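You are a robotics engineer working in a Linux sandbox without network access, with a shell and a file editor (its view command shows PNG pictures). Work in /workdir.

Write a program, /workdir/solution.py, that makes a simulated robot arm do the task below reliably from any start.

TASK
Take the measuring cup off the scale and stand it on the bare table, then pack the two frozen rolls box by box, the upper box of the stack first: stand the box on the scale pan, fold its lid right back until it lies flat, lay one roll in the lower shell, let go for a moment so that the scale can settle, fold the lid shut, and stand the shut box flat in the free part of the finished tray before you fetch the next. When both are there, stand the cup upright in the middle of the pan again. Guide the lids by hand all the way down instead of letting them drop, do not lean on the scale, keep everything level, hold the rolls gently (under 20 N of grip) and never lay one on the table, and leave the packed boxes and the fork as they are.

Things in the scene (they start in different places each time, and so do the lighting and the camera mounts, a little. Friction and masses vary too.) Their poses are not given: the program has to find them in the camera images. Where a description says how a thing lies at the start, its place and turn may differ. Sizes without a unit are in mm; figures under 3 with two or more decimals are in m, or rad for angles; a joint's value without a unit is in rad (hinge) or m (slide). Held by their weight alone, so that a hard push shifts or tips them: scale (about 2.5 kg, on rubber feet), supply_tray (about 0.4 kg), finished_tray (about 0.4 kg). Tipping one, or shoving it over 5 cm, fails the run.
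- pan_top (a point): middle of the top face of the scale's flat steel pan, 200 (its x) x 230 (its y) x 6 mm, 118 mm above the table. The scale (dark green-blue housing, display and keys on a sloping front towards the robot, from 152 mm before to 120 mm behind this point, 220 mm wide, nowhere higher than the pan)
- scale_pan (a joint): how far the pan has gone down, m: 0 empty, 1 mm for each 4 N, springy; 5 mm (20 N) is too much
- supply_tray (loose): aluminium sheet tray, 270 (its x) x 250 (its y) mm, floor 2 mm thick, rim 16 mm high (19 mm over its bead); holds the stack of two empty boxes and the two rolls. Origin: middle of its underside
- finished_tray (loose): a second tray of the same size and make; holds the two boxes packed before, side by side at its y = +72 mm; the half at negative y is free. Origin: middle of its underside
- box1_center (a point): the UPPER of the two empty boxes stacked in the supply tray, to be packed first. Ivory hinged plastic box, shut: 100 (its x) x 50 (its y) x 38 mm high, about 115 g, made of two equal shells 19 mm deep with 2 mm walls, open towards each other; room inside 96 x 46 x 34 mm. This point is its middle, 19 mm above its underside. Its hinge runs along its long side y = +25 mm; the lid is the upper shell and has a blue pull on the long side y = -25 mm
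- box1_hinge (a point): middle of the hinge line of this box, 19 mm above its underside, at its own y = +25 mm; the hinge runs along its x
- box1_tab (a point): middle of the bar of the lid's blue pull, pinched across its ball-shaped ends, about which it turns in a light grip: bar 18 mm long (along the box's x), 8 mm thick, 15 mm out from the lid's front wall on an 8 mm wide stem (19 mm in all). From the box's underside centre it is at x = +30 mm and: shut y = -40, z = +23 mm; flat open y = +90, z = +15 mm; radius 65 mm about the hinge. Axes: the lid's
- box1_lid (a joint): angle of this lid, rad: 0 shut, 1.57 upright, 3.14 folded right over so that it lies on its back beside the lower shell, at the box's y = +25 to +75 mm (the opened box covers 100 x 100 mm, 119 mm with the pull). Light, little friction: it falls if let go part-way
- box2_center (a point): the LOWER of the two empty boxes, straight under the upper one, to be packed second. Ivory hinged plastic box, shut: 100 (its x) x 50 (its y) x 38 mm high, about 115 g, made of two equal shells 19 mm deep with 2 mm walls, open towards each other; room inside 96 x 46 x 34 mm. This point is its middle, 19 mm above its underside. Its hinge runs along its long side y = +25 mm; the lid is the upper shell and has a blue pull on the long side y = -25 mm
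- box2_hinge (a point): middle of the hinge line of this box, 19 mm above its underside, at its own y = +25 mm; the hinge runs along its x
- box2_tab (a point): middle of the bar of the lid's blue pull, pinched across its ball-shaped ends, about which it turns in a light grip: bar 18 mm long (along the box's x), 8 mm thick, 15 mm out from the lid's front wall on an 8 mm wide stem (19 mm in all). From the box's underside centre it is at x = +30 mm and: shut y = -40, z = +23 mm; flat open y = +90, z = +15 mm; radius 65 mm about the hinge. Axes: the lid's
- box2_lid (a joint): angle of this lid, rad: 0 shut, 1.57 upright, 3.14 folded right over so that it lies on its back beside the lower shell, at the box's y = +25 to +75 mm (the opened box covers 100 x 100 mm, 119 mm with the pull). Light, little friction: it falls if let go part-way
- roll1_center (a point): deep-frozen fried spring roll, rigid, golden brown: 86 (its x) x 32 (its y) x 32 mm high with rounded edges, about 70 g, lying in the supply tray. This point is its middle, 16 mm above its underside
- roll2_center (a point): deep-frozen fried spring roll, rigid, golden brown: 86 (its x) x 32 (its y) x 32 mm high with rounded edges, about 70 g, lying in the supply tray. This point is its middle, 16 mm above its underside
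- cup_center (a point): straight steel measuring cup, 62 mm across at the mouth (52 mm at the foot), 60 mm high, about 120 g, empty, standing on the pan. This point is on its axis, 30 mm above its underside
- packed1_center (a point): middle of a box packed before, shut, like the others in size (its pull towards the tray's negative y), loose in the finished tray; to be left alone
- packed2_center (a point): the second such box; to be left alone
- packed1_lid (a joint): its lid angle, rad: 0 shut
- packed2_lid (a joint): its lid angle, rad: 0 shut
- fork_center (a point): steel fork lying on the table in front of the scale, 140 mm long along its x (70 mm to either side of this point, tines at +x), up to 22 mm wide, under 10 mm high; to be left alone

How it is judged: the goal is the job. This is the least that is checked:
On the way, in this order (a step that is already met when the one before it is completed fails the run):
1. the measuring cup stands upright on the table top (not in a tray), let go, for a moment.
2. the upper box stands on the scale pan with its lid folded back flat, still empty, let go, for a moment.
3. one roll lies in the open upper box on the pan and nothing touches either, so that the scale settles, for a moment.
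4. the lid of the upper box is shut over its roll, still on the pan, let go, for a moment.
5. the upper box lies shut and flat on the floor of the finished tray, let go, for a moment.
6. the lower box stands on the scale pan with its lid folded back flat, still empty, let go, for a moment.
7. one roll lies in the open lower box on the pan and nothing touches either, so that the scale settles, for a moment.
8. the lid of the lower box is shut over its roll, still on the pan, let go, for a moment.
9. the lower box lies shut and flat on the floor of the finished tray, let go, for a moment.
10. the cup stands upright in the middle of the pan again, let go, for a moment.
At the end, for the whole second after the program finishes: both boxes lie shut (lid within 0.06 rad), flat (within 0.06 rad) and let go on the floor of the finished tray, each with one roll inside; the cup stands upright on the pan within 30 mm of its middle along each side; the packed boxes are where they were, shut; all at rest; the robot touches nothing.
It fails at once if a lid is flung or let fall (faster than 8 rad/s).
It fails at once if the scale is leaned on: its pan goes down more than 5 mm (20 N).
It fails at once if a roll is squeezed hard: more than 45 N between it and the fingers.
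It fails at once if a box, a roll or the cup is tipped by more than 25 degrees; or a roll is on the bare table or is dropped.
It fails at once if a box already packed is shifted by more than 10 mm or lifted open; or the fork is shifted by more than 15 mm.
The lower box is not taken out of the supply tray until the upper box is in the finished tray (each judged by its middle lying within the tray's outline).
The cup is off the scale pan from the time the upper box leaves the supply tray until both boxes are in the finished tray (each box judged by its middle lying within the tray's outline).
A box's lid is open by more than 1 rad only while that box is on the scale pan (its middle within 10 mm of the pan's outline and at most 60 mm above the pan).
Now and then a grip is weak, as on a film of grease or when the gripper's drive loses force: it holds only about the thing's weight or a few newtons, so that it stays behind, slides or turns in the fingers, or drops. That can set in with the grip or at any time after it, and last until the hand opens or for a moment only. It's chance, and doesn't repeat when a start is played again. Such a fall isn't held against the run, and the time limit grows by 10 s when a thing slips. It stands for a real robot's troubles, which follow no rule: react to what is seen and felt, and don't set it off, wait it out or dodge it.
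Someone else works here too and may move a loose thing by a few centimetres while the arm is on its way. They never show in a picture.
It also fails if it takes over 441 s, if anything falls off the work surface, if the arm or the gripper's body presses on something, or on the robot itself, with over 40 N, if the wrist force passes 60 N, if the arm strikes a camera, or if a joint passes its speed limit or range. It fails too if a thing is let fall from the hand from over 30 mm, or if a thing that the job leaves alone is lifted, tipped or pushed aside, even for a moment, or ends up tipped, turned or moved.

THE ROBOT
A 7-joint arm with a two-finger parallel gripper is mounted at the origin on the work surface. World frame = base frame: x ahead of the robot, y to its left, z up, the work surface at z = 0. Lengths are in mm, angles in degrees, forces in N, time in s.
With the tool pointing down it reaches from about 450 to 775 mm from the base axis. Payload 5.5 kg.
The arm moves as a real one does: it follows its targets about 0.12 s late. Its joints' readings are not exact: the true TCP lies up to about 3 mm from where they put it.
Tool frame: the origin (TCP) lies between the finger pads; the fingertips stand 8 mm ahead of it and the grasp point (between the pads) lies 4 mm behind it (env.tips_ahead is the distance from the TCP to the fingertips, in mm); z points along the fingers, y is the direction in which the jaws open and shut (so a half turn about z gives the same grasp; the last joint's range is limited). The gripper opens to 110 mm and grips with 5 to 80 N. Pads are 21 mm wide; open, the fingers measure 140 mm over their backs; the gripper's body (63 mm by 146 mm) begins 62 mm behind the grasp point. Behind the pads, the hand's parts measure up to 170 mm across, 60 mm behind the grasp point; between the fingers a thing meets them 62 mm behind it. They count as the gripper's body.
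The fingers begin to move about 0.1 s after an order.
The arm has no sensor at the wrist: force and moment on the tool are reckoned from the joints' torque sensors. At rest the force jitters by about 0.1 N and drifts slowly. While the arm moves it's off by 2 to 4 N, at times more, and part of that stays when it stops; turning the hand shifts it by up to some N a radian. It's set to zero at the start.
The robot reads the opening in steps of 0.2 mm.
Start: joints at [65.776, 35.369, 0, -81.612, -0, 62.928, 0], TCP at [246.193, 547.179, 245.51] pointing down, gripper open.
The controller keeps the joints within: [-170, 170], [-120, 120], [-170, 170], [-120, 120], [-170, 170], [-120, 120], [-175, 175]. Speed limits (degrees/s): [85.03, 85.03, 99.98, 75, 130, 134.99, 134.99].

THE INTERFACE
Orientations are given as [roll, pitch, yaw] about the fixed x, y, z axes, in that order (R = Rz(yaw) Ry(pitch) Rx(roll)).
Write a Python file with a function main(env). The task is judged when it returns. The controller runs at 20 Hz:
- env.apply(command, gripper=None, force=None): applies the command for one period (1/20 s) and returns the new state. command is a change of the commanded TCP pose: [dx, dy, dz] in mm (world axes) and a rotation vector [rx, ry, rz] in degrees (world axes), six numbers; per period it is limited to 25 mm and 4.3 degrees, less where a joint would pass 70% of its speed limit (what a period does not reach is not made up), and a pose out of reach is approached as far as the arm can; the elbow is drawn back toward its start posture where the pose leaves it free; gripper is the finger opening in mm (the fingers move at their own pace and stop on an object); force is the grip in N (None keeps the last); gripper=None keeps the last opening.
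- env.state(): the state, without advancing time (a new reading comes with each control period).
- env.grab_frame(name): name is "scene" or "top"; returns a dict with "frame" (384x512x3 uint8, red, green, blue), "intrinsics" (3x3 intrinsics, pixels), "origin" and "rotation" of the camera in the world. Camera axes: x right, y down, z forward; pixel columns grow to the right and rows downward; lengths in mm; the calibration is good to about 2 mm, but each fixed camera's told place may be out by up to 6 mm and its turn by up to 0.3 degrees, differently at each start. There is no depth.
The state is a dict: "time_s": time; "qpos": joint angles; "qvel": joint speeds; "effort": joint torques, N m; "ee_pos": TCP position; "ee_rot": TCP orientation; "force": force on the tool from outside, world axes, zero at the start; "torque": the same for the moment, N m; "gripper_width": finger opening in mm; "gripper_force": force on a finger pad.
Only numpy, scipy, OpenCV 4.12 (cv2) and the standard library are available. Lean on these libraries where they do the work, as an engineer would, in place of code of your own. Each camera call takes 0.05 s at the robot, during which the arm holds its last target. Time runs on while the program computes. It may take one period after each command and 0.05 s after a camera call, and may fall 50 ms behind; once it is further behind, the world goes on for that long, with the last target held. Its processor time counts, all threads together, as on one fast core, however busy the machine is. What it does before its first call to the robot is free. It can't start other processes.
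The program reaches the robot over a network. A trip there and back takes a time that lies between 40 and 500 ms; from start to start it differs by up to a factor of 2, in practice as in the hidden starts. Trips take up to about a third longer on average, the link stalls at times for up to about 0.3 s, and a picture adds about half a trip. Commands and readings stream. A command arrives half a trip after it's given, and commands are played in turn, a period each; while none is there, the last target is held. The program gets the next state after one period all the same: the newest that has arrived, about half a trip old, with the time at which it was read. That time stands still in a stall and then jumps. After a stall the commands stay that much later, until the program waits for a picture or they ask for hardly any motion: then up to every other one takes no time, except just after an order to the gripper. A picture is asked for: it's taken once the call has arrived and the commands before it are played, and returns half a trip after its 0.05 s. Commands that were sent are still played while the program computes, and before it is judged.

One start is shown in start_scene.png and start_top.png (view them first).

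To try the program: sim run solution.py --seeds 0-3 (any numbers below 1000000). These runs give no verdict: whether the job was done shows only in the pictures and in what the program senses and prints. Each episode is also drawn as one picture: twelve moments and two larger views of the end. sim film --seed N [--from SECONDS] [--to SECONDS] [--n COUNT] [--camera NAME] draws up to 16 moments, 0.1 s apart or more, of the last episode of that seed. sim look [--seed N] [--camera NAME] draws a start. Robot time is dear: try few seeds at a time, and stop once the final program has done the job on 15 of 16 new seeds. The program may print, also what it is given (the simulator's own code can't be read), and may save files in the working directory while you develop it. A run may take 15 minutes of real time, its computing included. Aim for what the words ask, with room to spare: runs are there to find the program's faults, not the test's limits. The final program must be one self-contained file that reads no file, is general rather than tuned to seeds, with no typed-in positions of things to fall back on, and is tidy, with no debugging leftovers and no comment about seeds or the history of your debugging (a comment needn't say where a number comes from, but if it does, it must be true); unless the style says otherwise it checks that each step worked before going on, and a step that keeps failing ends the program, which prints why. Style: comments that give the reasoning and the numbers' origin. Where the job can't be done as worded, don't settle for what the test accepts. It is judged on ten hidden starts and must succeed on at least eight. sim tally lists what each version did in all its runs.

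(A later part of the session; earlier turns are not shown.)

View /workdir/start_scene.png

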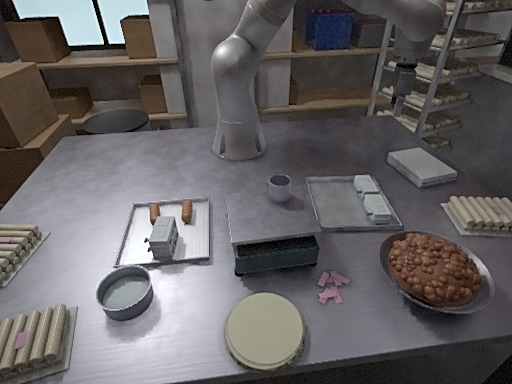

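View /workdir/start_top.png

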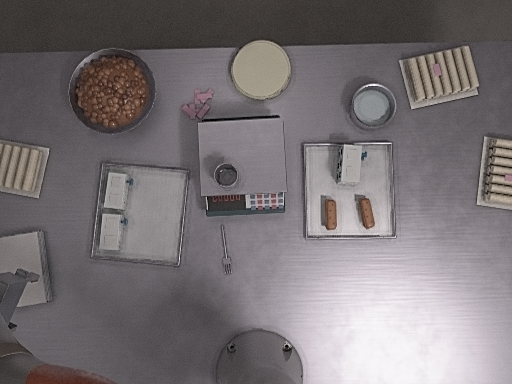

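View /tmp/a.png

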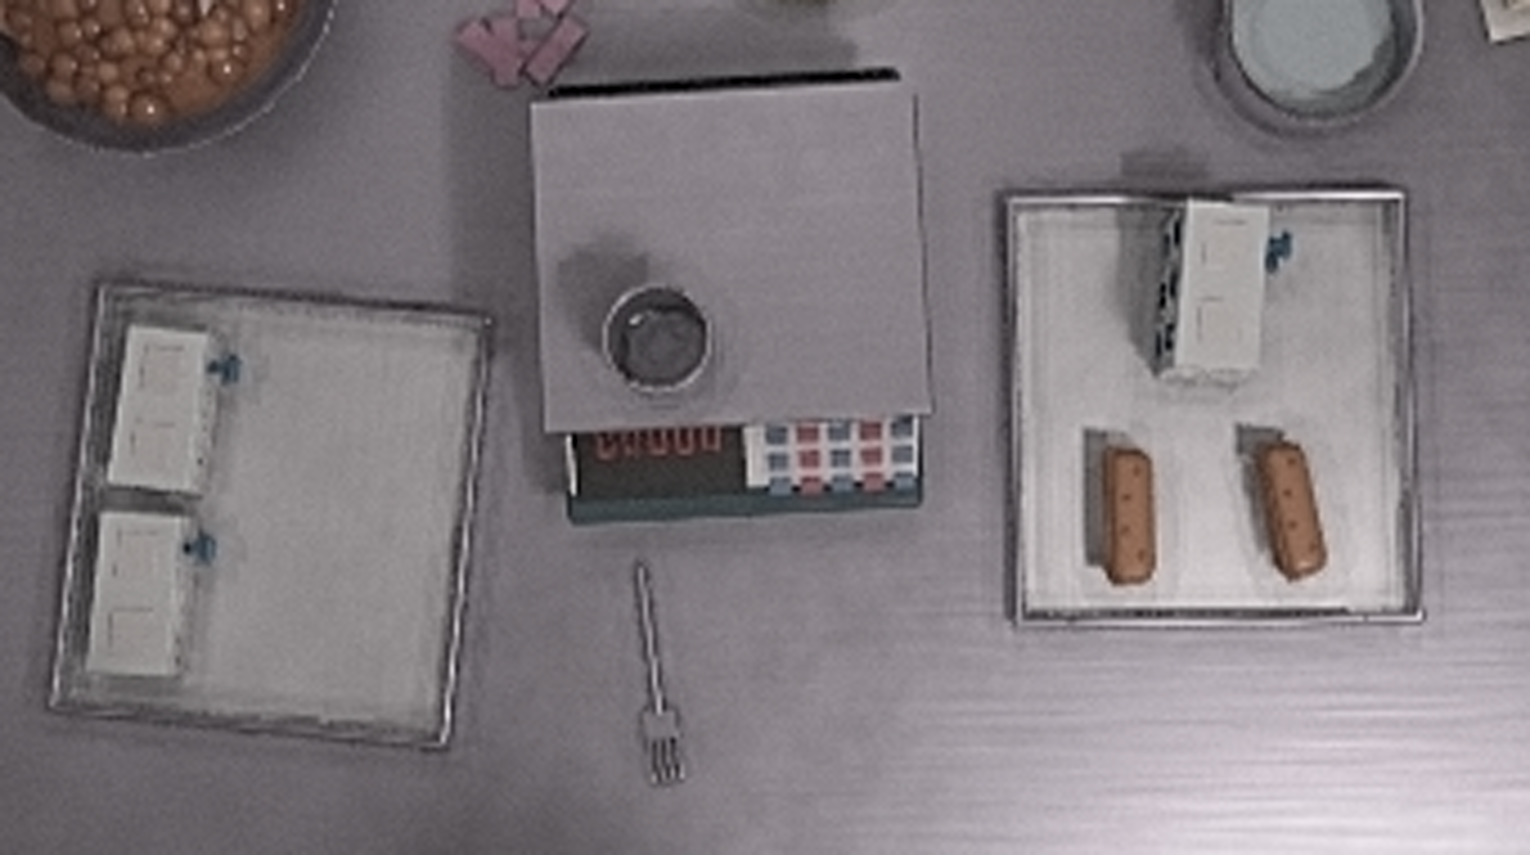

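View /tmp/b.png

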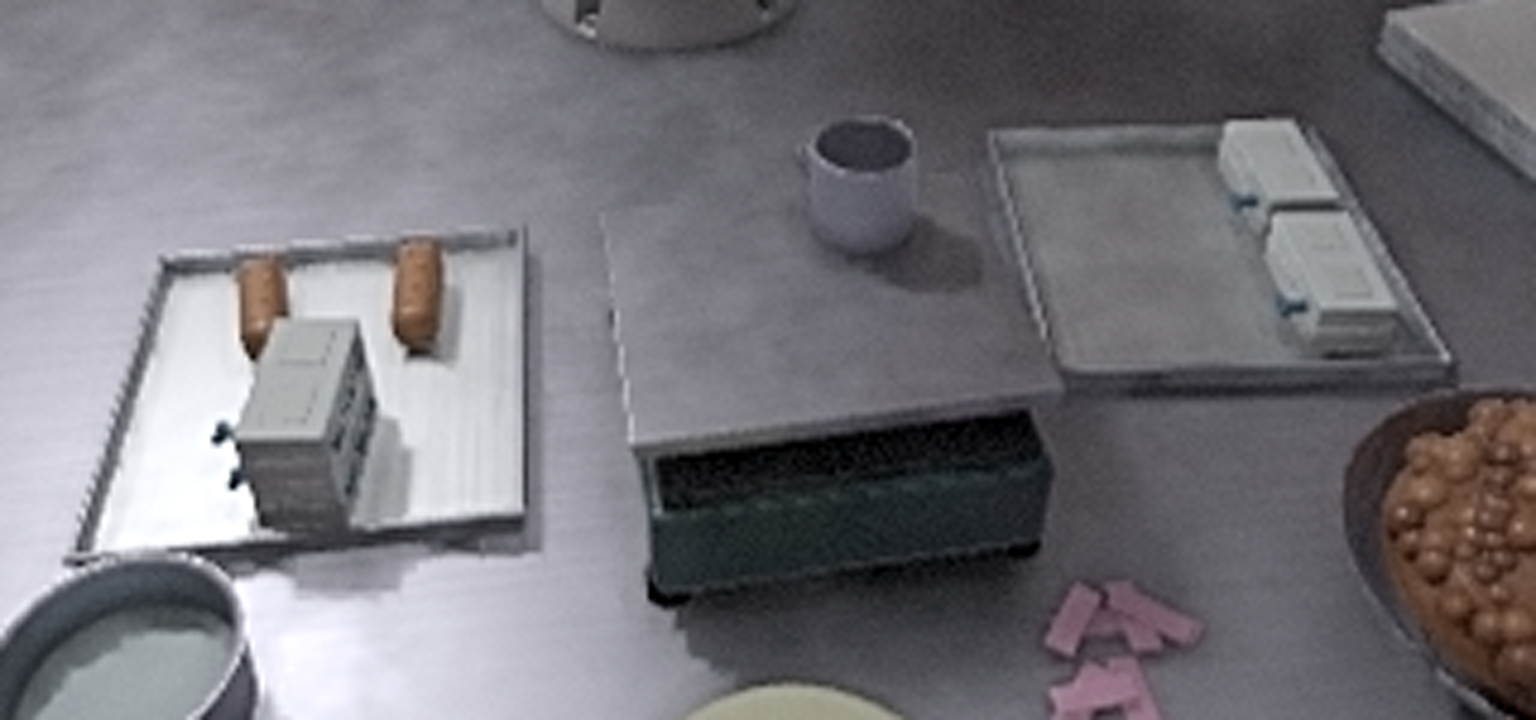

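```bash
cd /workdir; mkdir -p data dev; cat > dev/cap.py <<'E'
import pickle,time,os,numpy as np
def main(env):
    s=env.state()
    d={'state':s,'top':[env.grab_frame('top') for _ in range(3)],'scene':[env.grab_frame('scene') for _ in range(3)]}
    print(s, env.state()['time_s'], [a for a in dir(env) if not a.startswith('_')], env.tips_ahead)
    for c in('top','scene'):
        print({k:np.round(v,3).tolist() for k,v in d[c][0].items() if k!='frame'})
    pickle.dump(d,open('/workdir/data/cap_%d.pkl'%time.time_ns(),'wb'))
E
time sim run dev/cap.py --seeds 0-1; ls data pics
```

```text
seed 0: ran (4.25 s)
  peaks (forces smoothed over 0.04 s; joint_speed as a share of its limit): {'wrist_N': 0.04, 'joint_speed': 0.0}
  printed:
    {'time_s': 0.0, 'qpos': array([ 6.57752629e+01,  3.53685291e+01,  5.64816390e-04, -8.16119750e+01,
           -1.61617145e-07,  6.29272240e+01,  5.51481473e-04]), 'qvel': array([-0.04684011, -0.00406746, -0.03770271,  0.00812787,  0.02642225,
            0.0601497 , -0.00299761]), 'effort': array([-2.37674339e-02, -6.02292674e+01, -5.03769361e-01,  2.46715615e+01,
           -6.40453596e-01,  1.50913501e-02,  2.33151500e-02]), 'ee_pos': array([246.19249953, 547.18455445, 245.51269886]), 'ee_rot': array([ 1.79999672e+02,  9.22718348e-02, -1.14224828e+02]), 'force': array([0., 0., 0.]), 'torque': array([-0.00292537, -0.00189223, -0.00440021]), 'gripper_force': 0.0, 'gripper_width': 110.594} 2.8167 ['Unreachable', 'apply', 'grab_frame', 'state', 'tips_ahead'] 8.0
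    {'intrinsics': [[436.084, 0.0, 253.443], [0.0, 436.084, 196.259], [0.0, 0.0, 1.0]], 'origin': [399.226, -4.752, 1246.725], 'rotation': [-175.156, -0.119, -90.421]}
    {'intrinsics': [[302.241, 0.0, 254.296], [0.0, 302.241, 192.858], [0.0, 0.0, 1.0]], 'origin': [1209.312, -60.513, 674.15], 'rotation': [-127.993, -0.344, 84.964]}
seed 1: ran (3.67 s)
  peaks (forces smoothed over 0.04 s; joint_speed as a share of its limit): {'wrist_N': 0.04, 'joint_speed': 0.0}
  printed:
    {'time_s': 0.0, 'qpos': array([ 6.57756193e+01,  3.53688557e+01,  6.77959321e-05, -8.16123298e+01,
            1.00514773e-04,  6.29281667e+01, -1.52953550e-04]), 'qvel': array([-0.04078204,  0.01131788,  0.04133668,  0.04396716,  0.03162255,
            0.02870355,  0.00887127]), 'effort': array([-2.03632151e-02, -6.02039367e+01, -4.91592008e-01,  2.47017148e+01,
           -6.17889400e-01,  2.48200834e-02,  2.29185406e-02]), 'ee_pos': array([246.18980914, 547.17697627, 245.50706143]), 'ee_rot': array([ 1.79999871e+02,  9.06477944e-02, -1.14224218e+02]), 'force': array([0., 0., 0.]), 'torque': array([ 0.00434218, -0.0099347 ,  0.00293928]), 'gripper_force': 0.0, 'gripper_width': 110.594} 2.2583 ['Unreachable', 'apply', 'grab_frame', 'state', 'tips_ahead'] 8.0
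    {'intrinsics': [[436.084, 0.0, 253.443], [0.0, 436.084, 196.259], [0.0, 0.0, 1.0]], 'origin': [381.72, 5.821, 1267.784], 'rotation': [-174.603, 0.151, -91.153]}
    {'intrinsics': [[302.241, 0.0, 254.296], [0.0, 302.241, 192.858], [0.0, 0.0, 1.0]], 'origin': [1212.105, -81.927, 635.776], 'rotation': [-126.215, -0.476, 82.696]}
2 run
data:
cap_1799226182765748646.pkl
cap_1799226183017278616.pkl

pics:

real	0m4.709s
user	0m0.026s
sys	0m0.005s
```

```bash
cd /workdir; cat > dev/cap.py <<'E'
import pickle,time,os,numpy as np
def main(env):
    d={'top':[env.grab_frame('top') for _ in range(2)],'scene':[env.grab_frame('scene') for _ in range(2)]}
    pickle.dump(d,open('/workdir/data/cap_%d.pkl'%time.time_ns(),'wb'))
E
sim run dev/cap.py --seeds 2-15 | grep seed; ls data pics . ; cat > dev/mont.py <<'E'
import pickle,glob,cv2,numpy as np
fs=sorted(glob.glob('data/cap_*.pkl'))
for c,sl in(('top',(slice(70,330),slice(50,450))),('scene',(slice(110,370),slice(60,460)))):
    ims=[pickle.load(open(f,'rb'))[c][0]['frame'][sl][...,::-1] for f in fs]
    cv2.imwrite('/tmp/m_%s.png'%c,np.vstack([np.hstack(ims[i:i+4]) for i in range(0,16,4)]))
E
python3 dev/mont.py
```

```text
seed 2: ran (3.38 s)
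seed 3: ran (3.48 s)
seed 4: ran (3.29 s)
seed 5: ran (3.46 s)
seed 6: ran (2.85 s)
seed 7: ran (3.23 s)
seed 8: ran (3.18 s)
seed 9: ran (3.04 s)
seed 10: ran (2.94 s)
seed 11: ran (3.08 s)
seed 12: ran (3.14 s)
seed 13: ran (3.54 s)
seed 14: ran (3.36 s)
seed 15: ran (2.98 s)
.:
data
dev
pics
start_scene.png
start_top.png

data:
cap_1799226182765748646.pkl
cap_1799226183017278616.pkl
cap_1799226210626735594.pkl
cap_1799226210654581094.pkl
cap_1799226210666407512.pkl
cap_1799226210667492433.pkl
cap_1799226214853156027.pkl
cap_1799226214926560089.pkl
cap_1799226215078125328.pkl
cap_1799226215179695280.pkl
cap_1799226218977429877.pkl
cap_1799226219374297450.pkl
cap_1799226219444632691.pkl
cap_1799226219505711364.pkl
cap_1799226222817809713.pkl
cap_1799226223111226583.pkl

pics:
```

View /tmp/m_top.png

View /tmp/m_scene.png

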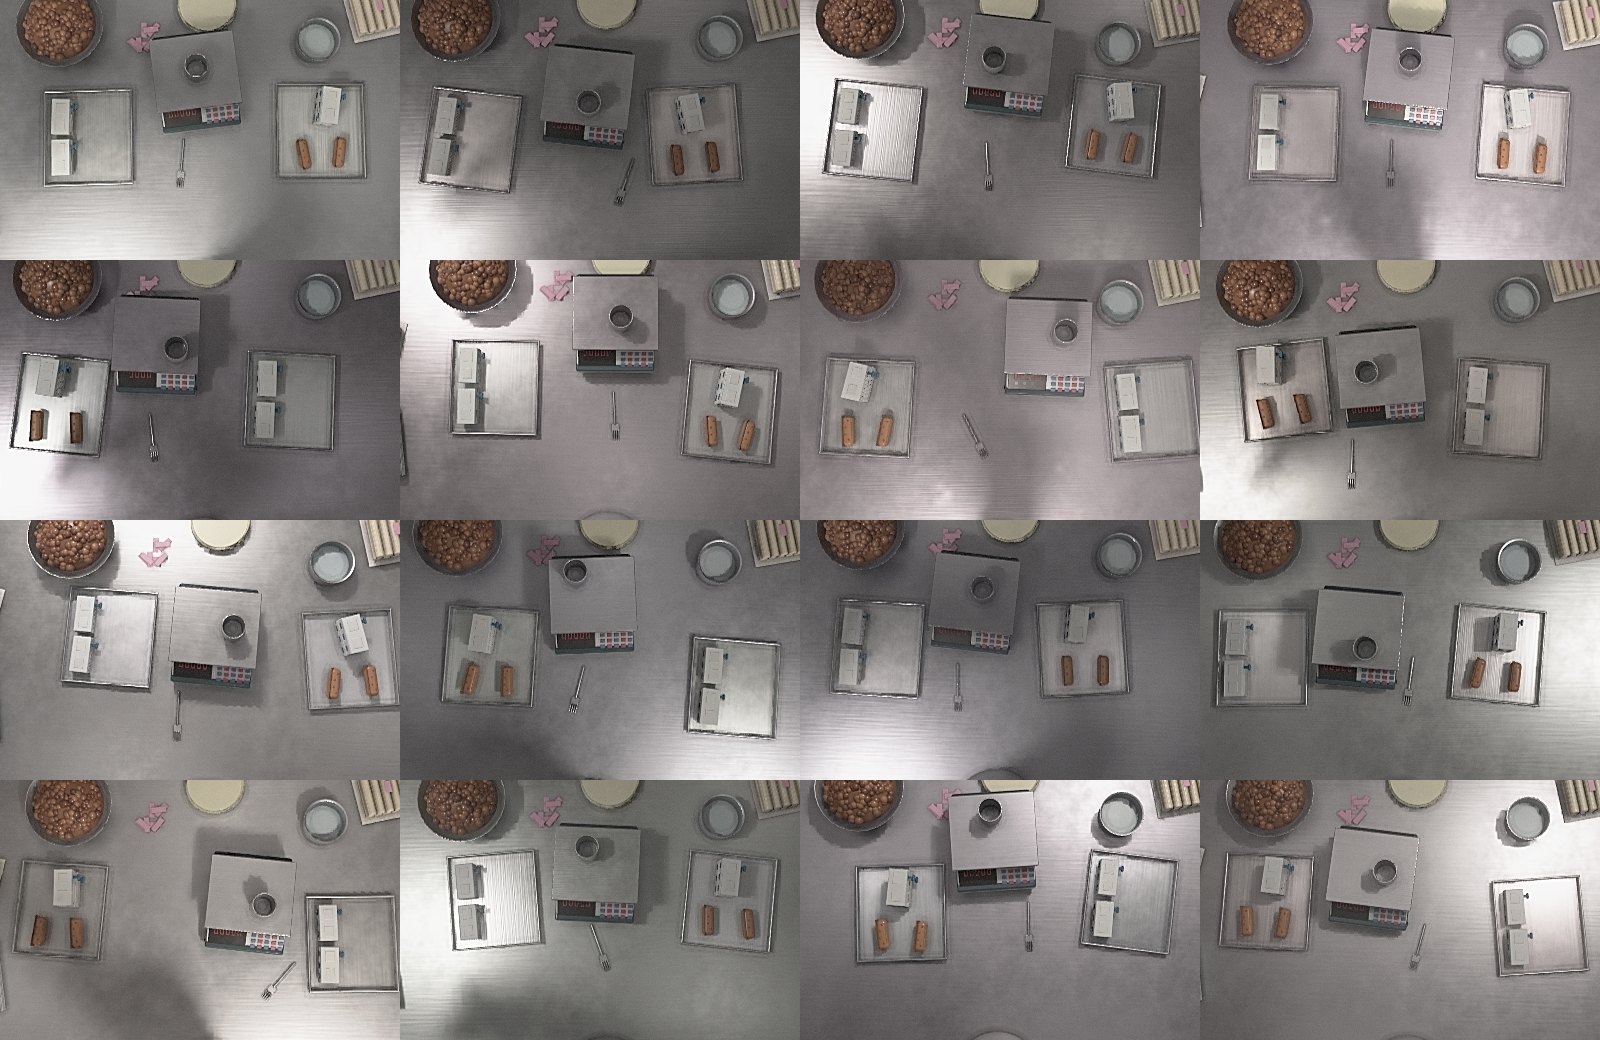

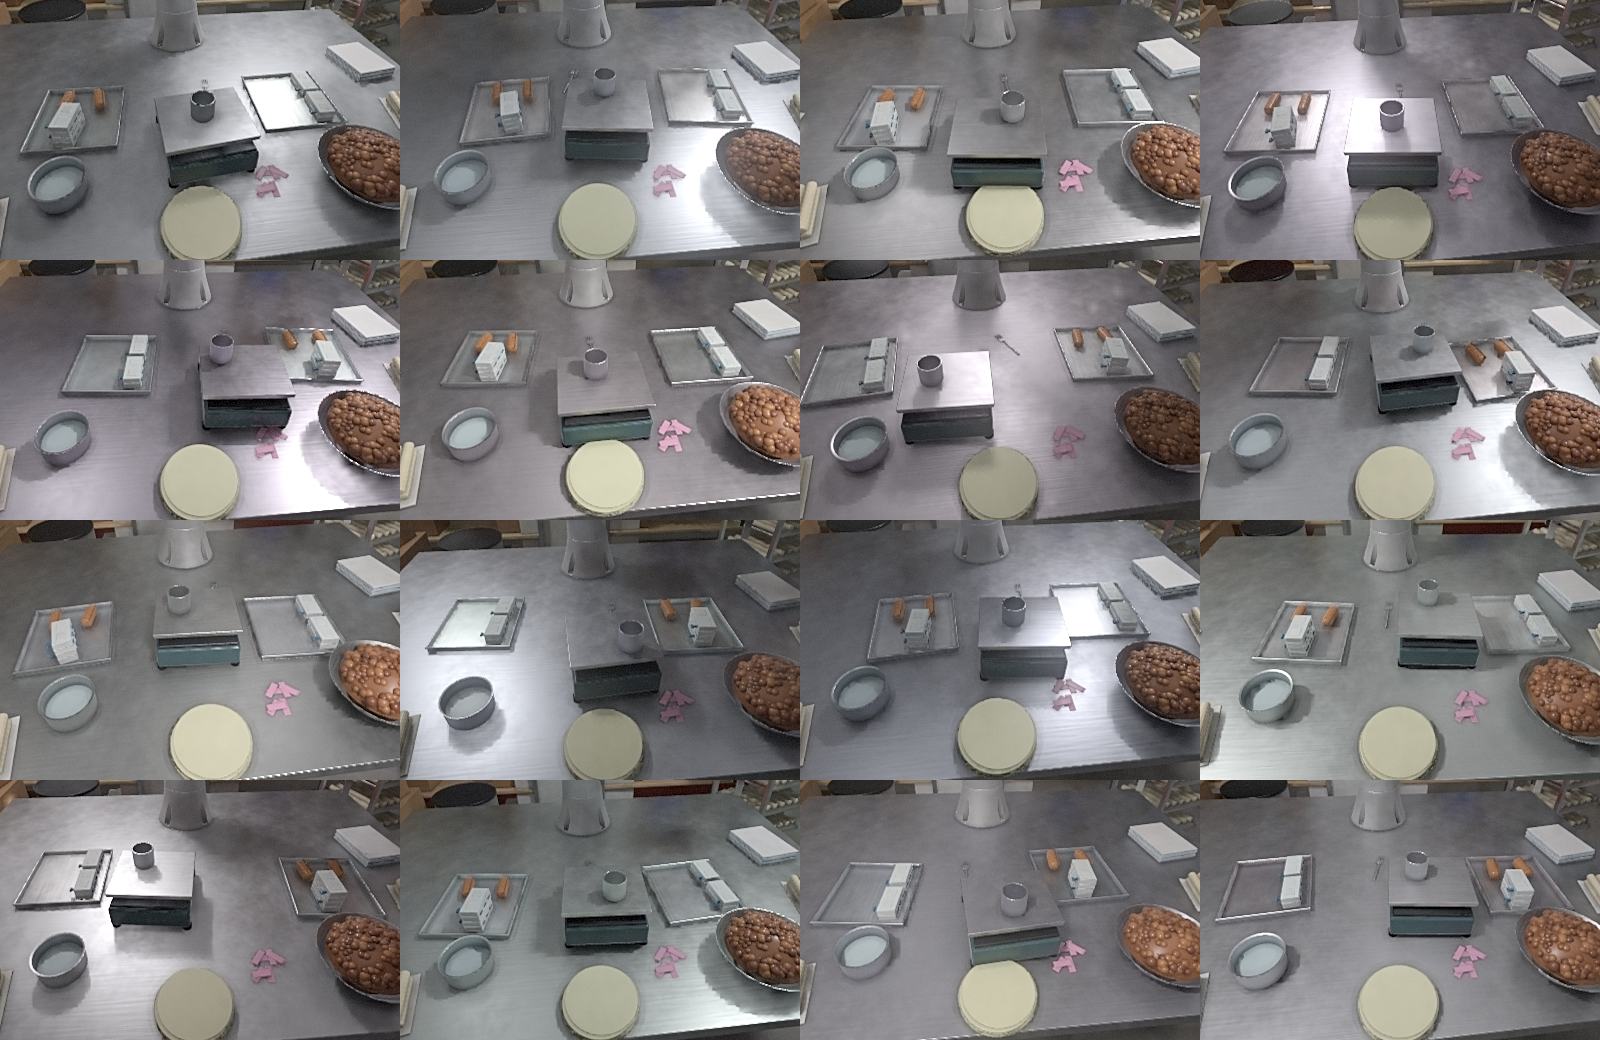

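```bash
cd /workdir; sim look --seed 3; sim film --seed 3 --n 2; ls -la pics; cat > dev/ortho.py <<'E'
import pickle,glob,cv2,numpy as np
from scipy.spatial.transform import Rotation as Ro
fs=sorted(glob.glob('data/cap_*.pkl'))
def ortho(f,z,xr,yr,res):
    X,Y=np.meshgrid(np.arange(xr[1],xr[0],-res),np.arange(yr[1],yr[0],-res),indexing='ij')
    P=np.stack([X,Y,X*0+z],-1)
    R=Ro.from_euler('xyz',f['rotation'],degrees=True).as_matrix()
    p=(P-f['origin'])@R@np.array(f['intrinsics']).T
    return cv2.remap(f['frame'][...,::-1].copy(),(p[...,0]/p[...,2]).astype('f4'),(p[...,1]/p[...,2]).astype('f4'),cv2.INTER_CUBIC)
if __name__=='__main__':
    ims=[pickle.load(open(f,'rb'))['top'][0] for f in fs]
    o=ortho(ims[0],0,(-100,1000),(-800,800),1)
    for x in range(0,1000,100): cv2.line(o,(0,1000-x),(1600,1000-x),(0,255,255),1)
    for y in range(-800,800,100): cv2.line(o,(800-y,0),(800-y,1100),(0,255,255),1)
    for r in(450,775):cv2.circle(o,(800,1000),r,(0,0,255))
    cv2.imwrite('/tmp/a.png',o)
    a=ims[0]['frame'].astype(float);b=pickle.load(open(fs[0],'rb'))['top'][1]['frame']
    print((a-b).std((0,1))/1.41)
E
python3 dev/ortho.py
```

View /tmp/a.png

```text
picture: /workdir/pics/look_1.png
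picture: /workdir/pics/part_0_3.png
total 732
drwxr-xr-x 2 agent agent   4096 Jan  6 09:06 .
drwxr-xr-x 5 agent agent   4096 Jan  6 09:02 ..
-rw-r--r-- 1 agent agent 293384 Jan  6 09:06 look_1.png
-rw-r--r-- 1 agent agent 442888 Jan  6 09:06 part_0_3.png
[2.18659494 2.18972063 2.18758594]
```

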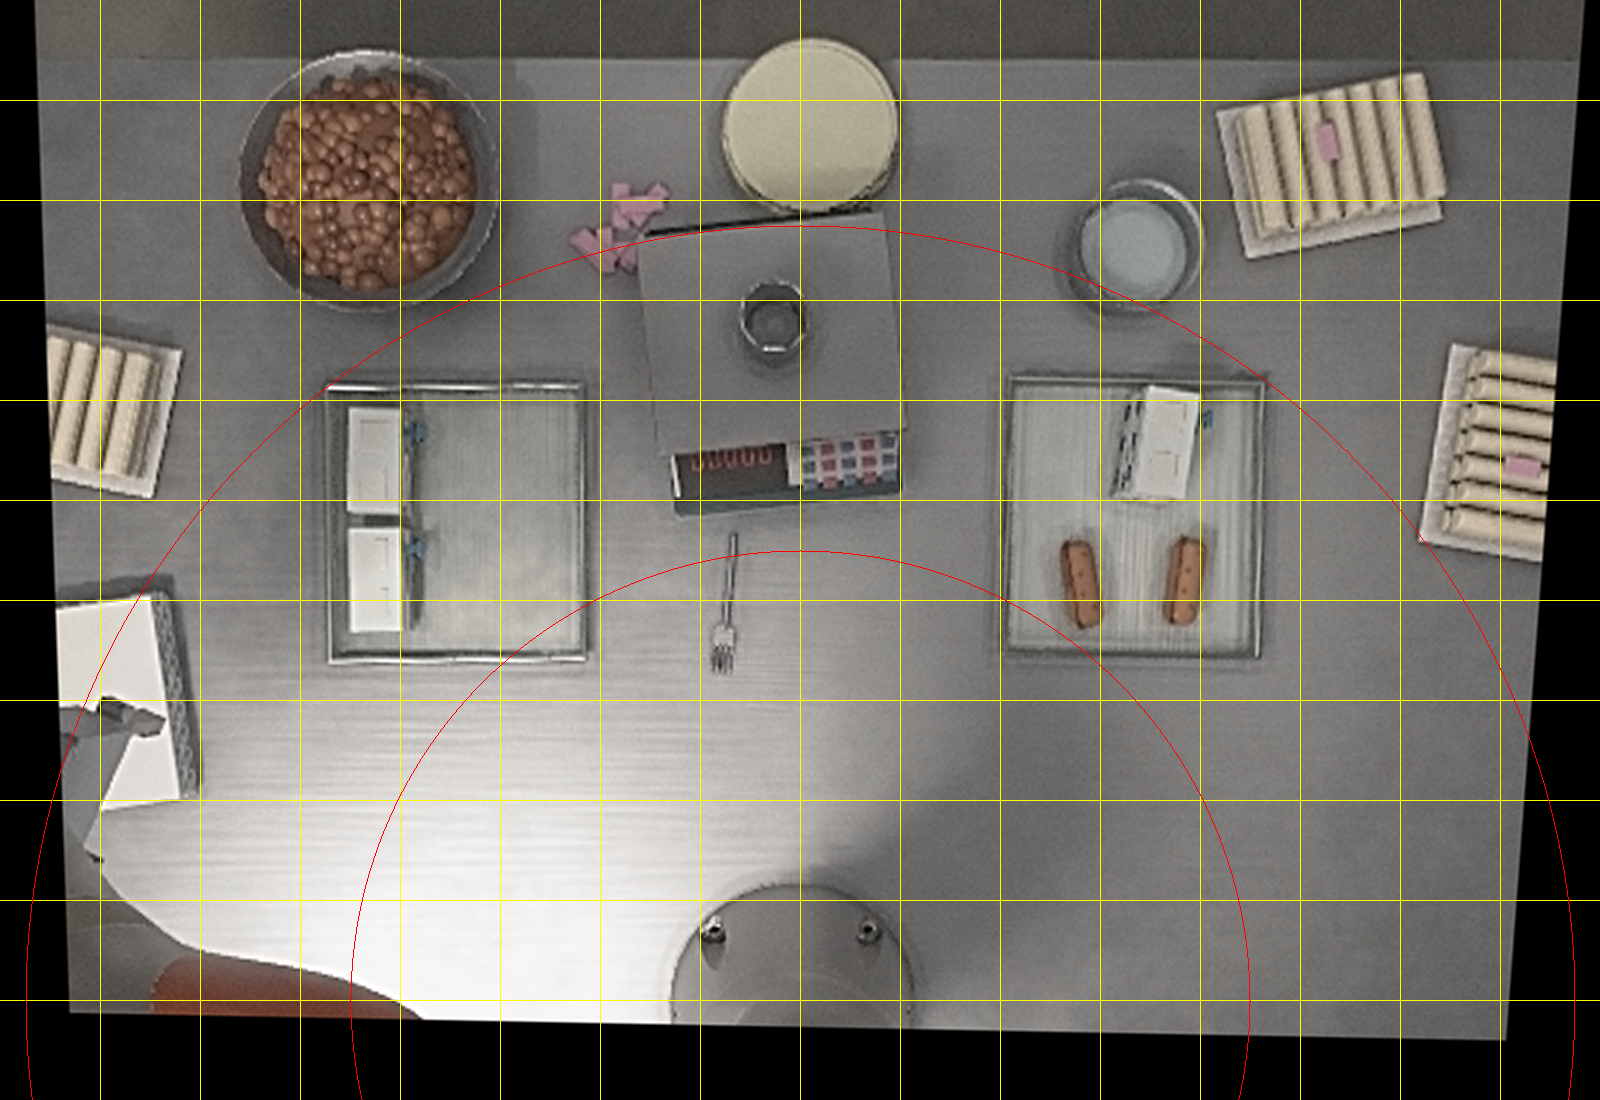

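View /workdir/pics/part_0_3.png

```bash
cd /workdir; sim film --seed 3 --n 1 --camera foo; sim look --camera foo
```

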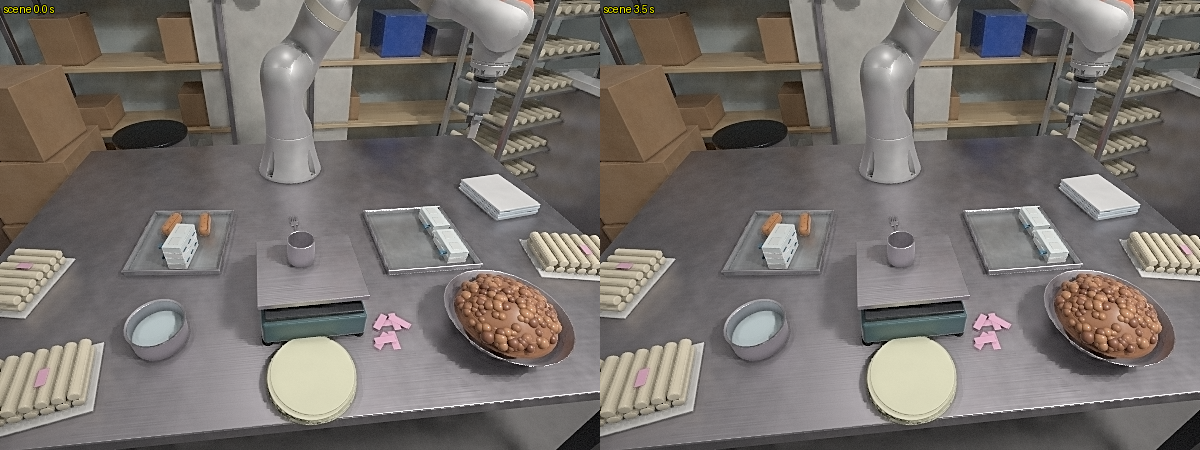

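```text
refused: cameras: scene, top
refused: cameras: scene, top
```

```bash
cd /workdir; cat > dev/crop.py <<'E'
import sys;sys.path.insert(0,'dev')
from ortho import *
rows=[]
for i,(px,py,qx,qy) in {0:(375,175,140,235),1:(340,182,170,222),4:(102,188,385,210),6:(108,192,372,205),9:(135,185,365,215),13:(378,168,135,250)}.items():
    d=pickle.load(open(fs[i],'rb'))
    a=d['top'][0]['frame'][py-32:py+32,px-32:px+32,::-1];b=d['scene'][0]['frame'][qy-32:qy+32,qx-32:qx+32,::-1]
    rows.append(cv2.resize(np.hstack([a,b]),None,fx=6,fy=6,interpolation=cv2.INTER_NEAREST))
cv2.imwrite('/tmp/a.png',np.vstack([np.hstack(rows[i:i+2]) for i in(0,2,4)]))
E
python3 dev/crop.py
```

View /tmp/a.png

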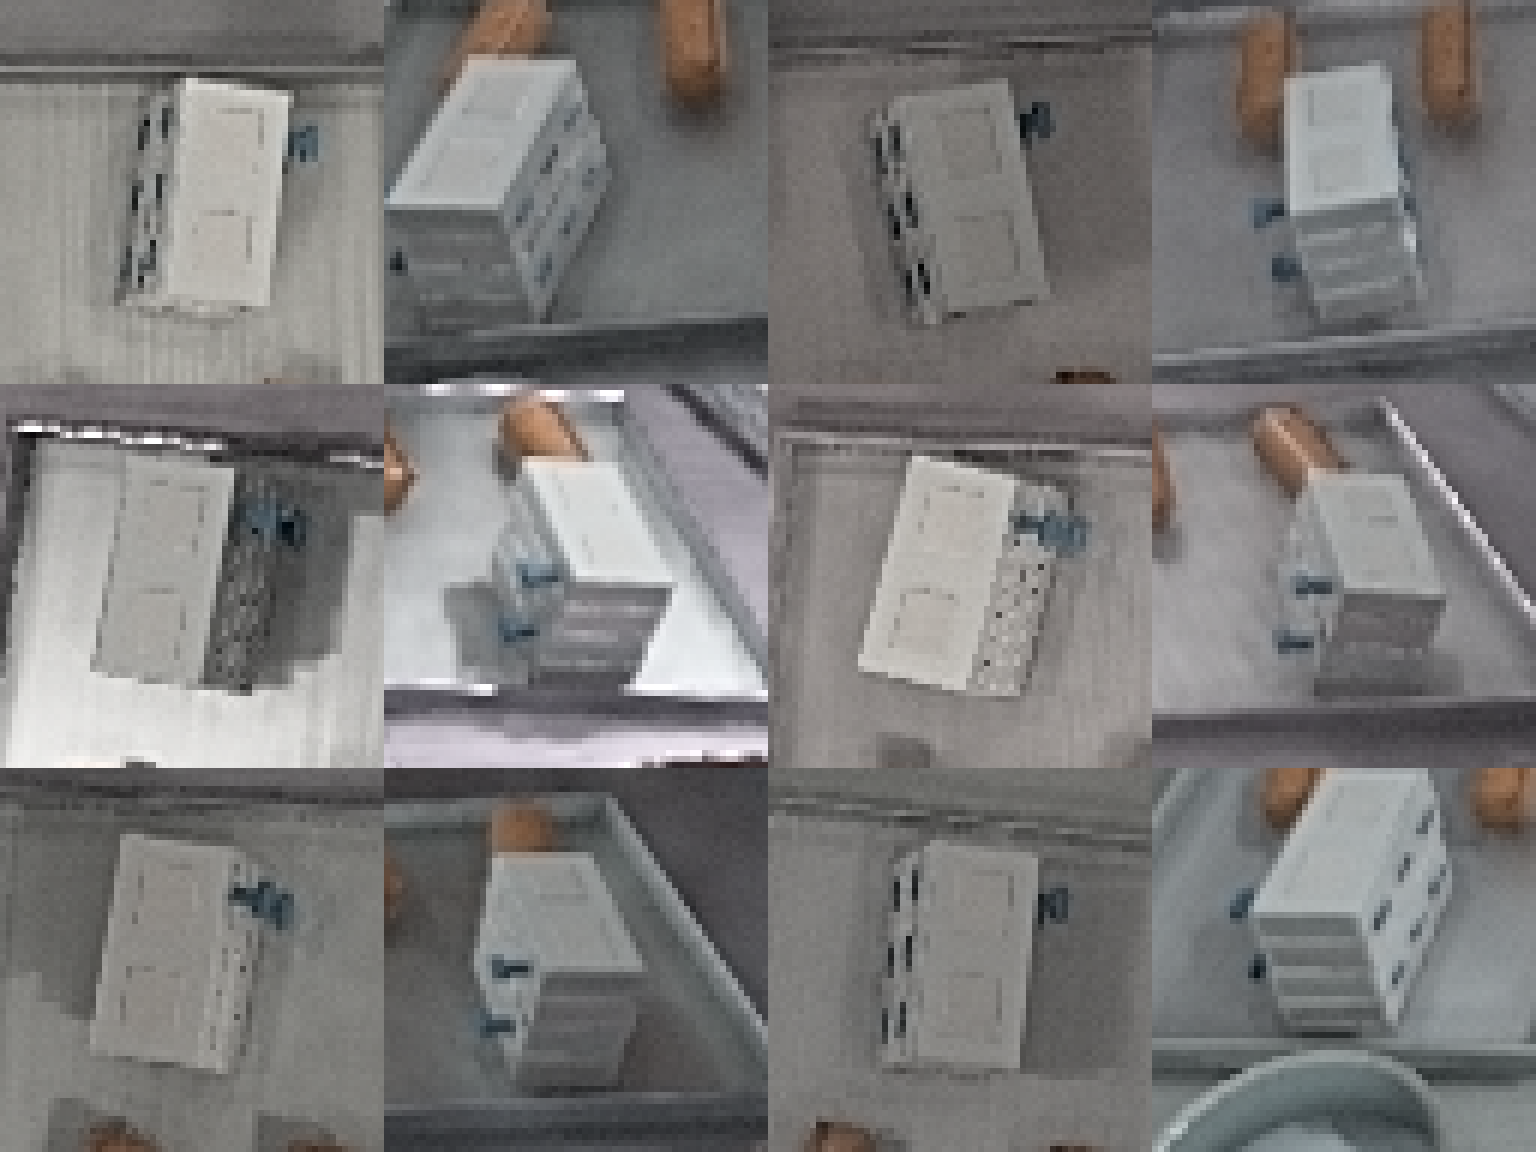

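```bash
cd /workdir; cat > dev/vision.py <<'E'
from collections import namedtuple

import cv2
import numpy as np
from scipy.optimize import least_squares
from scipy.spatial.transform import Rotation

# ---------------------------------------------------------------------------
# Sizes from the task description (mm; angles in degrees throughout)
# ---------------------------------------------------------------------------
PAN_Z, PAN_HALF = 118.0, (100.0, 115.0)
SCALE_FRONT, SCALE_BACK, SCALE_HALF_WIDTH = -152.0, 120.0, 110.0
TRAY_HALF, TRAY_FLOOR, TRAY_RIM = (135.0, 125.0), 2.0, 19.0
PACKED_Y = 72.0
BOX_HALF, BOX_HEIGHT, SHELL_DEPTH, WALL = (50.0, 25.0), 38.0, 19.0, 2.0
HINGE = np.array([0.0, 25.0, 19.0])
PULL_SHUT = np.array([30.0, -40.0, 23.0])
PULL_OPEN = np.array([30.0, 90.0, 15.0])
ROLL_HALF, ROLL_HEIGHT = (43.0, 16.0), 32.0
CUP_MOUTH, CUP_FOOT, CUP_HEIGHT = 31.0, 26.0, 60.0
REACH = (450.0, 775.0)


class Pose(namedtuple("Pose", "x y z yaw")):
    """A level thing: the middle of its underside and its turn about the vertical."""

    @property
    def xy(self):
        return np.array([self.x, self.y])

    @property
    def rotation(self):
        c, s = np.cos(np.radians(self.yaw)), np.sin(np.radians(self.yaw))
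        return np.array([[c, -s, 0.0], [s, c, 0.0], [0.0, 0.0, 1.0]])

    def world(self, points):
        return np.asarray(points, float) @ self.rotation.T + self[:3]

    def local(self, points):
        return (np.asarray(points, float) - self[:3]) @ self.rotation

    def shifted(self, x=0.0, y=0.0, z=0.0, yaw=0.0):
        return Pose(*self.world([x, y, z]), self.yaw + yaw)

    def __str__(self):
        return "(%.1f, %.1f, %.1f; %.1f deg)" % self


def corners(half, z=0.0):
    """The corners of a level rectangle, in order."""
    return np.array([[sx * half[0], sy * half[1], z] for sx, sy in ((1, 1), (-1, 1), (-1, -1), (1, -1))])


def circle(radius, z, count=16):
    angle = np.linspace(0.0, 2.0 * np.pi, count, endpoint=False)
    return np.column_stack([radius * np.cos(angle), radius * np.sin(angle), np.full(count, z)])


def grid(half, step):
    """Square grid of (x, y) offsets about zero."""
    ticks = np.arange(-np.ceil(half / step), np.ceil(half / step) + 1) * step
    return np.stack(np.meshgrid(ticks, ticks), -1).reshape(-1, 2)


# ---------------------------------------------------------------------------
# Cameras and pictures
# ---------------------------------------------------------------------------
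class Camera:
    """Pinhole camera; `error` corrects its told place (mm) and turn (rotation vector)."""

    def __init__(self, shot):
        self.intrinsics = np.array(shot["intrinsics"], float)
        self.told_origin = np.array(shot["origin"], float)
        self.told_turn = Rotation.from_euler("xyz", shot["rotation"], degrees=True)
        self.correct(np.zeros(6))

    def correct(self, error):
        self.origin = self.told_origin + error[:3]
        turn = Rotation.from_rotvec(error[3:], degrees=True) * self.told_turn
        self.matrix = self.intrinsics @ turn.as_matrix().T

    def project(self, points):
        h = (np.asarray(points) - self.origin) @ self.matrix.T
        return h[..., :2] / h[..., 2:]

    def on_plane(self, pixel, z):
        ray = np.linalg.solve(self.matrix, [pixel[0], pixel[1], 1.0])
        return self.origin + ray * (z - self.origin[2]) / ray[2]


def gradient(image):
    smooth = cv2.GaussianBlur(image, (0, 0), 0.7)
    return cv2.merge([cv2.Sobel(smooth, cv2.CV_32F, 1, 0, scale=0.125),
                      cv2.Sobel(smooth, cv2.CV_32F, 0, 1, scale=0.125)])


class View:
    """A picture reduced to edge and colour maps, blank where a known solid hides the scene."""

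    def __init__(self, camera, frame, solids=()):
        self.camera, self.frame, self.solids = camera, frame, list(solids)
        clear = np.ones(frame.shape[:2], np.uint8)
        for solid in solids:
            cv2.fillConvexPoly(clear, cv2.convexHull(np.round(camera.project(solid)).astype(np.int32)), 0)
        self.clear = clear.astype(np.float32)
        red, green, blue = cv2.split(frame.astype(np.float32))
        self.grey = (red + green + blue) / 3.0
        # Colour as a ratio, so that it holds in shadow and glare. The grey things fill most of the
        # picture: their median is the lamps' tint. The 30 quietens the noise in dark pixels.
        warmth = (red - blue) / (red + blue + 30.0)
        warmth -= np.median(warmth[::4, ::4])
        brown = np.clip((warmth - 0.06) / 0.24, 0.0, 1.0) * (green > blue)
        self.colour = {"blue": np.clip((-warmth - 0.04) / 0.16, 0.0, 1.0) * self.clear,
                       "brown": brown * self.clear}
        self.edges = {"grey": gradient(self.grey) * self.clear[..., None],
                      "brown": gradient(60.0 * brown) * self.clear[..., None]}

    def without(self, *solids):
        return View(self.camera, self.frame, self.solids + list(solids))

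    def sample(self, image, points, shifts):
        """The image at world points for each level shift of them: [shift, point(, channel)]."""
        h = ((points - self.camera.origin) @ self.camera.matrix.T).astype(np.float32)
        d = (shifts @ self.camera.matrix[:, :2].T).astype(np.float32)
        u, v, w = (d[:, i, None] + h[:, i] for i in range(3))
        return cv2.remap(image, u / w, v / w, cv2.INTER_LINEAR)

    def blobs(self, colour, min_area):
        """(pixel, area) of each patch of a colour."""
        _, _, stats, middles = cv2.connectedComponentsWithStats((self.colour[colour] > 0.5).astype(np.uint8))
        return [(m, a) for m, a in zip(middles[1:], stats[1:, cv2.CC_STAT_AREA]) if a >= min_area]


# ---------------------------------------------------------------------------
# Shapes, and fitting them to pictures
# ---------------------------------------------------------------------------
def pieces(polyline, length, closed=True):
    """Cut a polyline into straight pieces about `length` long: [piece, end, xyz]."""
    polyline = np.asarray(polyline, float)
    ends = zip(polyline, np.roll(polyline, -1, 0)) if closed else zip(polyline, polyline[1:])
    cuts = [np.linspace(a, b, max(1, round(np.linalg.norm(b - a) / length)) + 1) for a, b in ends]
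    return np.concatenate([np.stack([c[:-1], c[1:]], 1) for c in cuts])


class Shape:
    """What a thing looks like: edge pieces and coloured spots in its own frame.

    A piece scores by the picture's mean gradient across it. Averaging with sign cancels noise and
    the table's brushing; the logarithm keeps one glaring edge from outvoting the faint ones.
    """
    ALONG = (np.arange(8) + 0.5)[:, None] / 8.0
    FAINT = 2.0  # grey levels per pixel: about the picture noise (2.2 levels, measured)
    edge_map = "grey"

    def __init__(self, edges, spots=(), colour="blue", spot_weight=1.0):
        self.edges, self.spots = edges, np.array(spots, float).reshape(-1, 3)
        self.colour, self.spot_weight = colour, spot_weight
        self.radius = np.linalg.norm(edges[..., :2], axis=-1).max()

    def world_edges(self, camera, pose):
        return pose.world(self.edges)

    def contrast(self, across):
        return np.abs(across)

    def edge_score(self, view, pose, shifts):
        edges = self.world_edges(view.camera, pose)
        along = np.diff(view.camera.project(edges), axis=1)[:, 0]
        normal = (along[:, ::-1] * [-1, 1] / np.linalg.norm(along, axis=1, keepdims=True)).astype(np.float32)
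        points = edges[:, 0] + self.ALONG[..., None] * (edges[:, 1] - edges[:, 0])
        slope = view.sample(view.edges[self.edge_map], points.reshape(-1, 3), shifts)
        slope = slope.reshape(len(shifts), len(self.ALONG), -1, 2).mean(1)
        across = slope[..., 0] * normal[:, 0] + slope[..., 1] * normal[:, 1]
        return np.log1p(self.contrast(across) / self.FAINT).mean(1)

    def spot_score(self, view, pose, shifts=np.zeros((1, 2))):
        return view.sample(view.colour[self.colour], pose.world(self.spots), shifts).mean(1)

    def score(self, view, pose, shifts=np.zeros((1, 2))):
        score = self.edge_score(view, pose, shifts)
        return score + self.spot_weight * self.spot_score(view, pose, shifts) if len(self.spots) else score

    def share_seen(self, view, pose):
        points = self.world_edges(view.camera, pose).mean(1)
        return float(view.sample(view.clear, points, np.zeros((1, 2))).mean())


class RollShape(Shape):
    """A rounded bar has no fixed edges: its outline is worked out for each camera."""
    edge_map = "brown"
    ROUNDING = 10.0  # not given; judged from the pictures

    def __init__(self):
        r = self.ROUNDING
        ball = np.concatenate([circle(r * np.cos(a), r * np.sin(a), 12) for a in np.linspace(-1.3, 1.3, 7)])
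        core = [corners(np.subtract(ROLL_HALF, r), z) for z in (r, ROLL_HEIGHT - r)]
        self.surface = (np.concatenate(core)[:, None] + ball).reshape(-1, 3)
        axis = np.linspace([-33.0, 0.0, ROLL_HEIGHT / 2], [33.0, 0.0, ROLL_HEIGHT / 2], 7)
        super().__init__(pieces(corners(ROLL_HALF), 20.0), axis, "brown")

    def world_edges(self, camera, pose):
        points = pose.world(self.surface)
        pixels = camera.project(points).astype(np.float32)
        hull = cv2.convexHull(pixels, returnPoints=False).ravel()
        hull = np.append(hull, hull[0])
        run = np.append(0.0, np.cumsum(np.linalg.norm(np.diff(pixels[hull], axis=0), axis=1)))
        at = np.linspace(0.0, run[-1], 25)
        outline = np.column_stack([np.interp(at, run, points[hull, i]) for i in range(3)])
        return np.stack([outline[:-1], outline[1:]], 1)

    def contrast(self, across):
        return np.maximum(across, 0.0)  # brown inside, not outside


class CupShape(Shape):
    """The mouth, and the flanks and foot where the camera looks from the side."""

    def __init__(self):
        super().__init__(pieces(circle(CUP_MOUTH, CUP_HEIGHT), 20.0))

    def world_edges(self, camera, pose):
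        dx, dy, dz = camera.origin - pose[:3]
        facing = pose._replace(yaw=np.degrees(np.arctan2(dy, dx)))
        edges = [self.edges]
        if np.hypot(dx, dy) > 0.6 * dz:
            foot = circle(CUP_FOOT, 0.0, 12)[[9, 10, 11, 0, 1, 2, 3]]
            edges.append(pieces([[0, -CUP_MOUTH, CUP_HEIGHT], *foot, [0, CUP_MOUTH, CUP_HEIGHT]], 20.0, False))
        return facing.world(np.concatenate(edges))


def pull_spots(middle, towards_lid):
    return middle + np.array([[-5.0, 0, 0], [0, 0, 0], [5.0, 0, 0], [0, 6.0 * towards_lid, 0]])


SHUT_BOX = Shape(pieces(corners(BOX_HALF, BOX_HEIGHT), 30.0), pull_spots(PULL_SHUT, 1))
OPEN_BOX = Shape(pieces(corners((50.0, 50.0), SHELL_DEPTH) + [0.0, 25.0, 0.0], 25.0), pull_spots(PULL_OPEN, -1))
PAN = Shape(pieces(corners(PAN_HALF), 50.0))
TRAY = Shape(pieces(corners(np.add(TRAY_HALF, 1.0), TRAY_RIM - 1.0), 50.0))
ROLL, CUP = RollShape(), CupShape()


def fit(shape, views, guess, reach, turn, step=2.5):
    """Best pose within `reach` mm and `turn` degrees of the guess, and its mean score per view.

    A grid of about one pixel cannot step over an edge; two finer grids then give the sub-pixel pose.
    """
    for _ in range(3):
        shifts = grid(reach, step)
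        yaw_step = np.degrees(step / shape.radius)
        count = int(np.ceil(turn / yaw_step))
        yaws = guess.yaw + yaw_step * np.arange(-count, count + 1)
        scores = np.array([sum(shape.score(v, guess._replace(yaw=yaw), shifts) for v in views) for yaw in yaws])
        i, j = np.unravel_index(scores.argmax(), scores.shape)
        guess = Pose(*(guess.xy + shifts[j]), guess.z, yaws[i])
        reach, turn, step = 1.3 * step, 1.3 * yaw_step if turn else 0.0, step / 3.0
    return guess, float(scores.max()) / len(views)
E
cat > dev/t1.py <<'E'
import sys,time;sys.path.insert(0,'dev')
from vision import *
import pickle,glob
fs=sorted(glob.glob('data/cap_*.pkl'))
ims=[]
for f in fs:
    d=pickle.load(open(f,'rb'))
    v=View(Camera(d['top'][0]),d['top'][0]['frame'])
    ims.append(np.dstack([v.colour['blue'],v.colour['blue']*.5+v.grey/1000,v.colour['brown']])[70:330,50:450]*255)
cv2.imwrite('/tmp/a.png',np.vstack([np.hstack(ims[i:i+4]) for i in range(0,16,4)]))
E
python3 dev/t1.py
```

View /tmp/a.png

```text
[ WARN:0@0.492] global loadsave.cpp:1063 imwrite_ Unsupported depth image for selected encoder is fallbacked to CV_8U.
```

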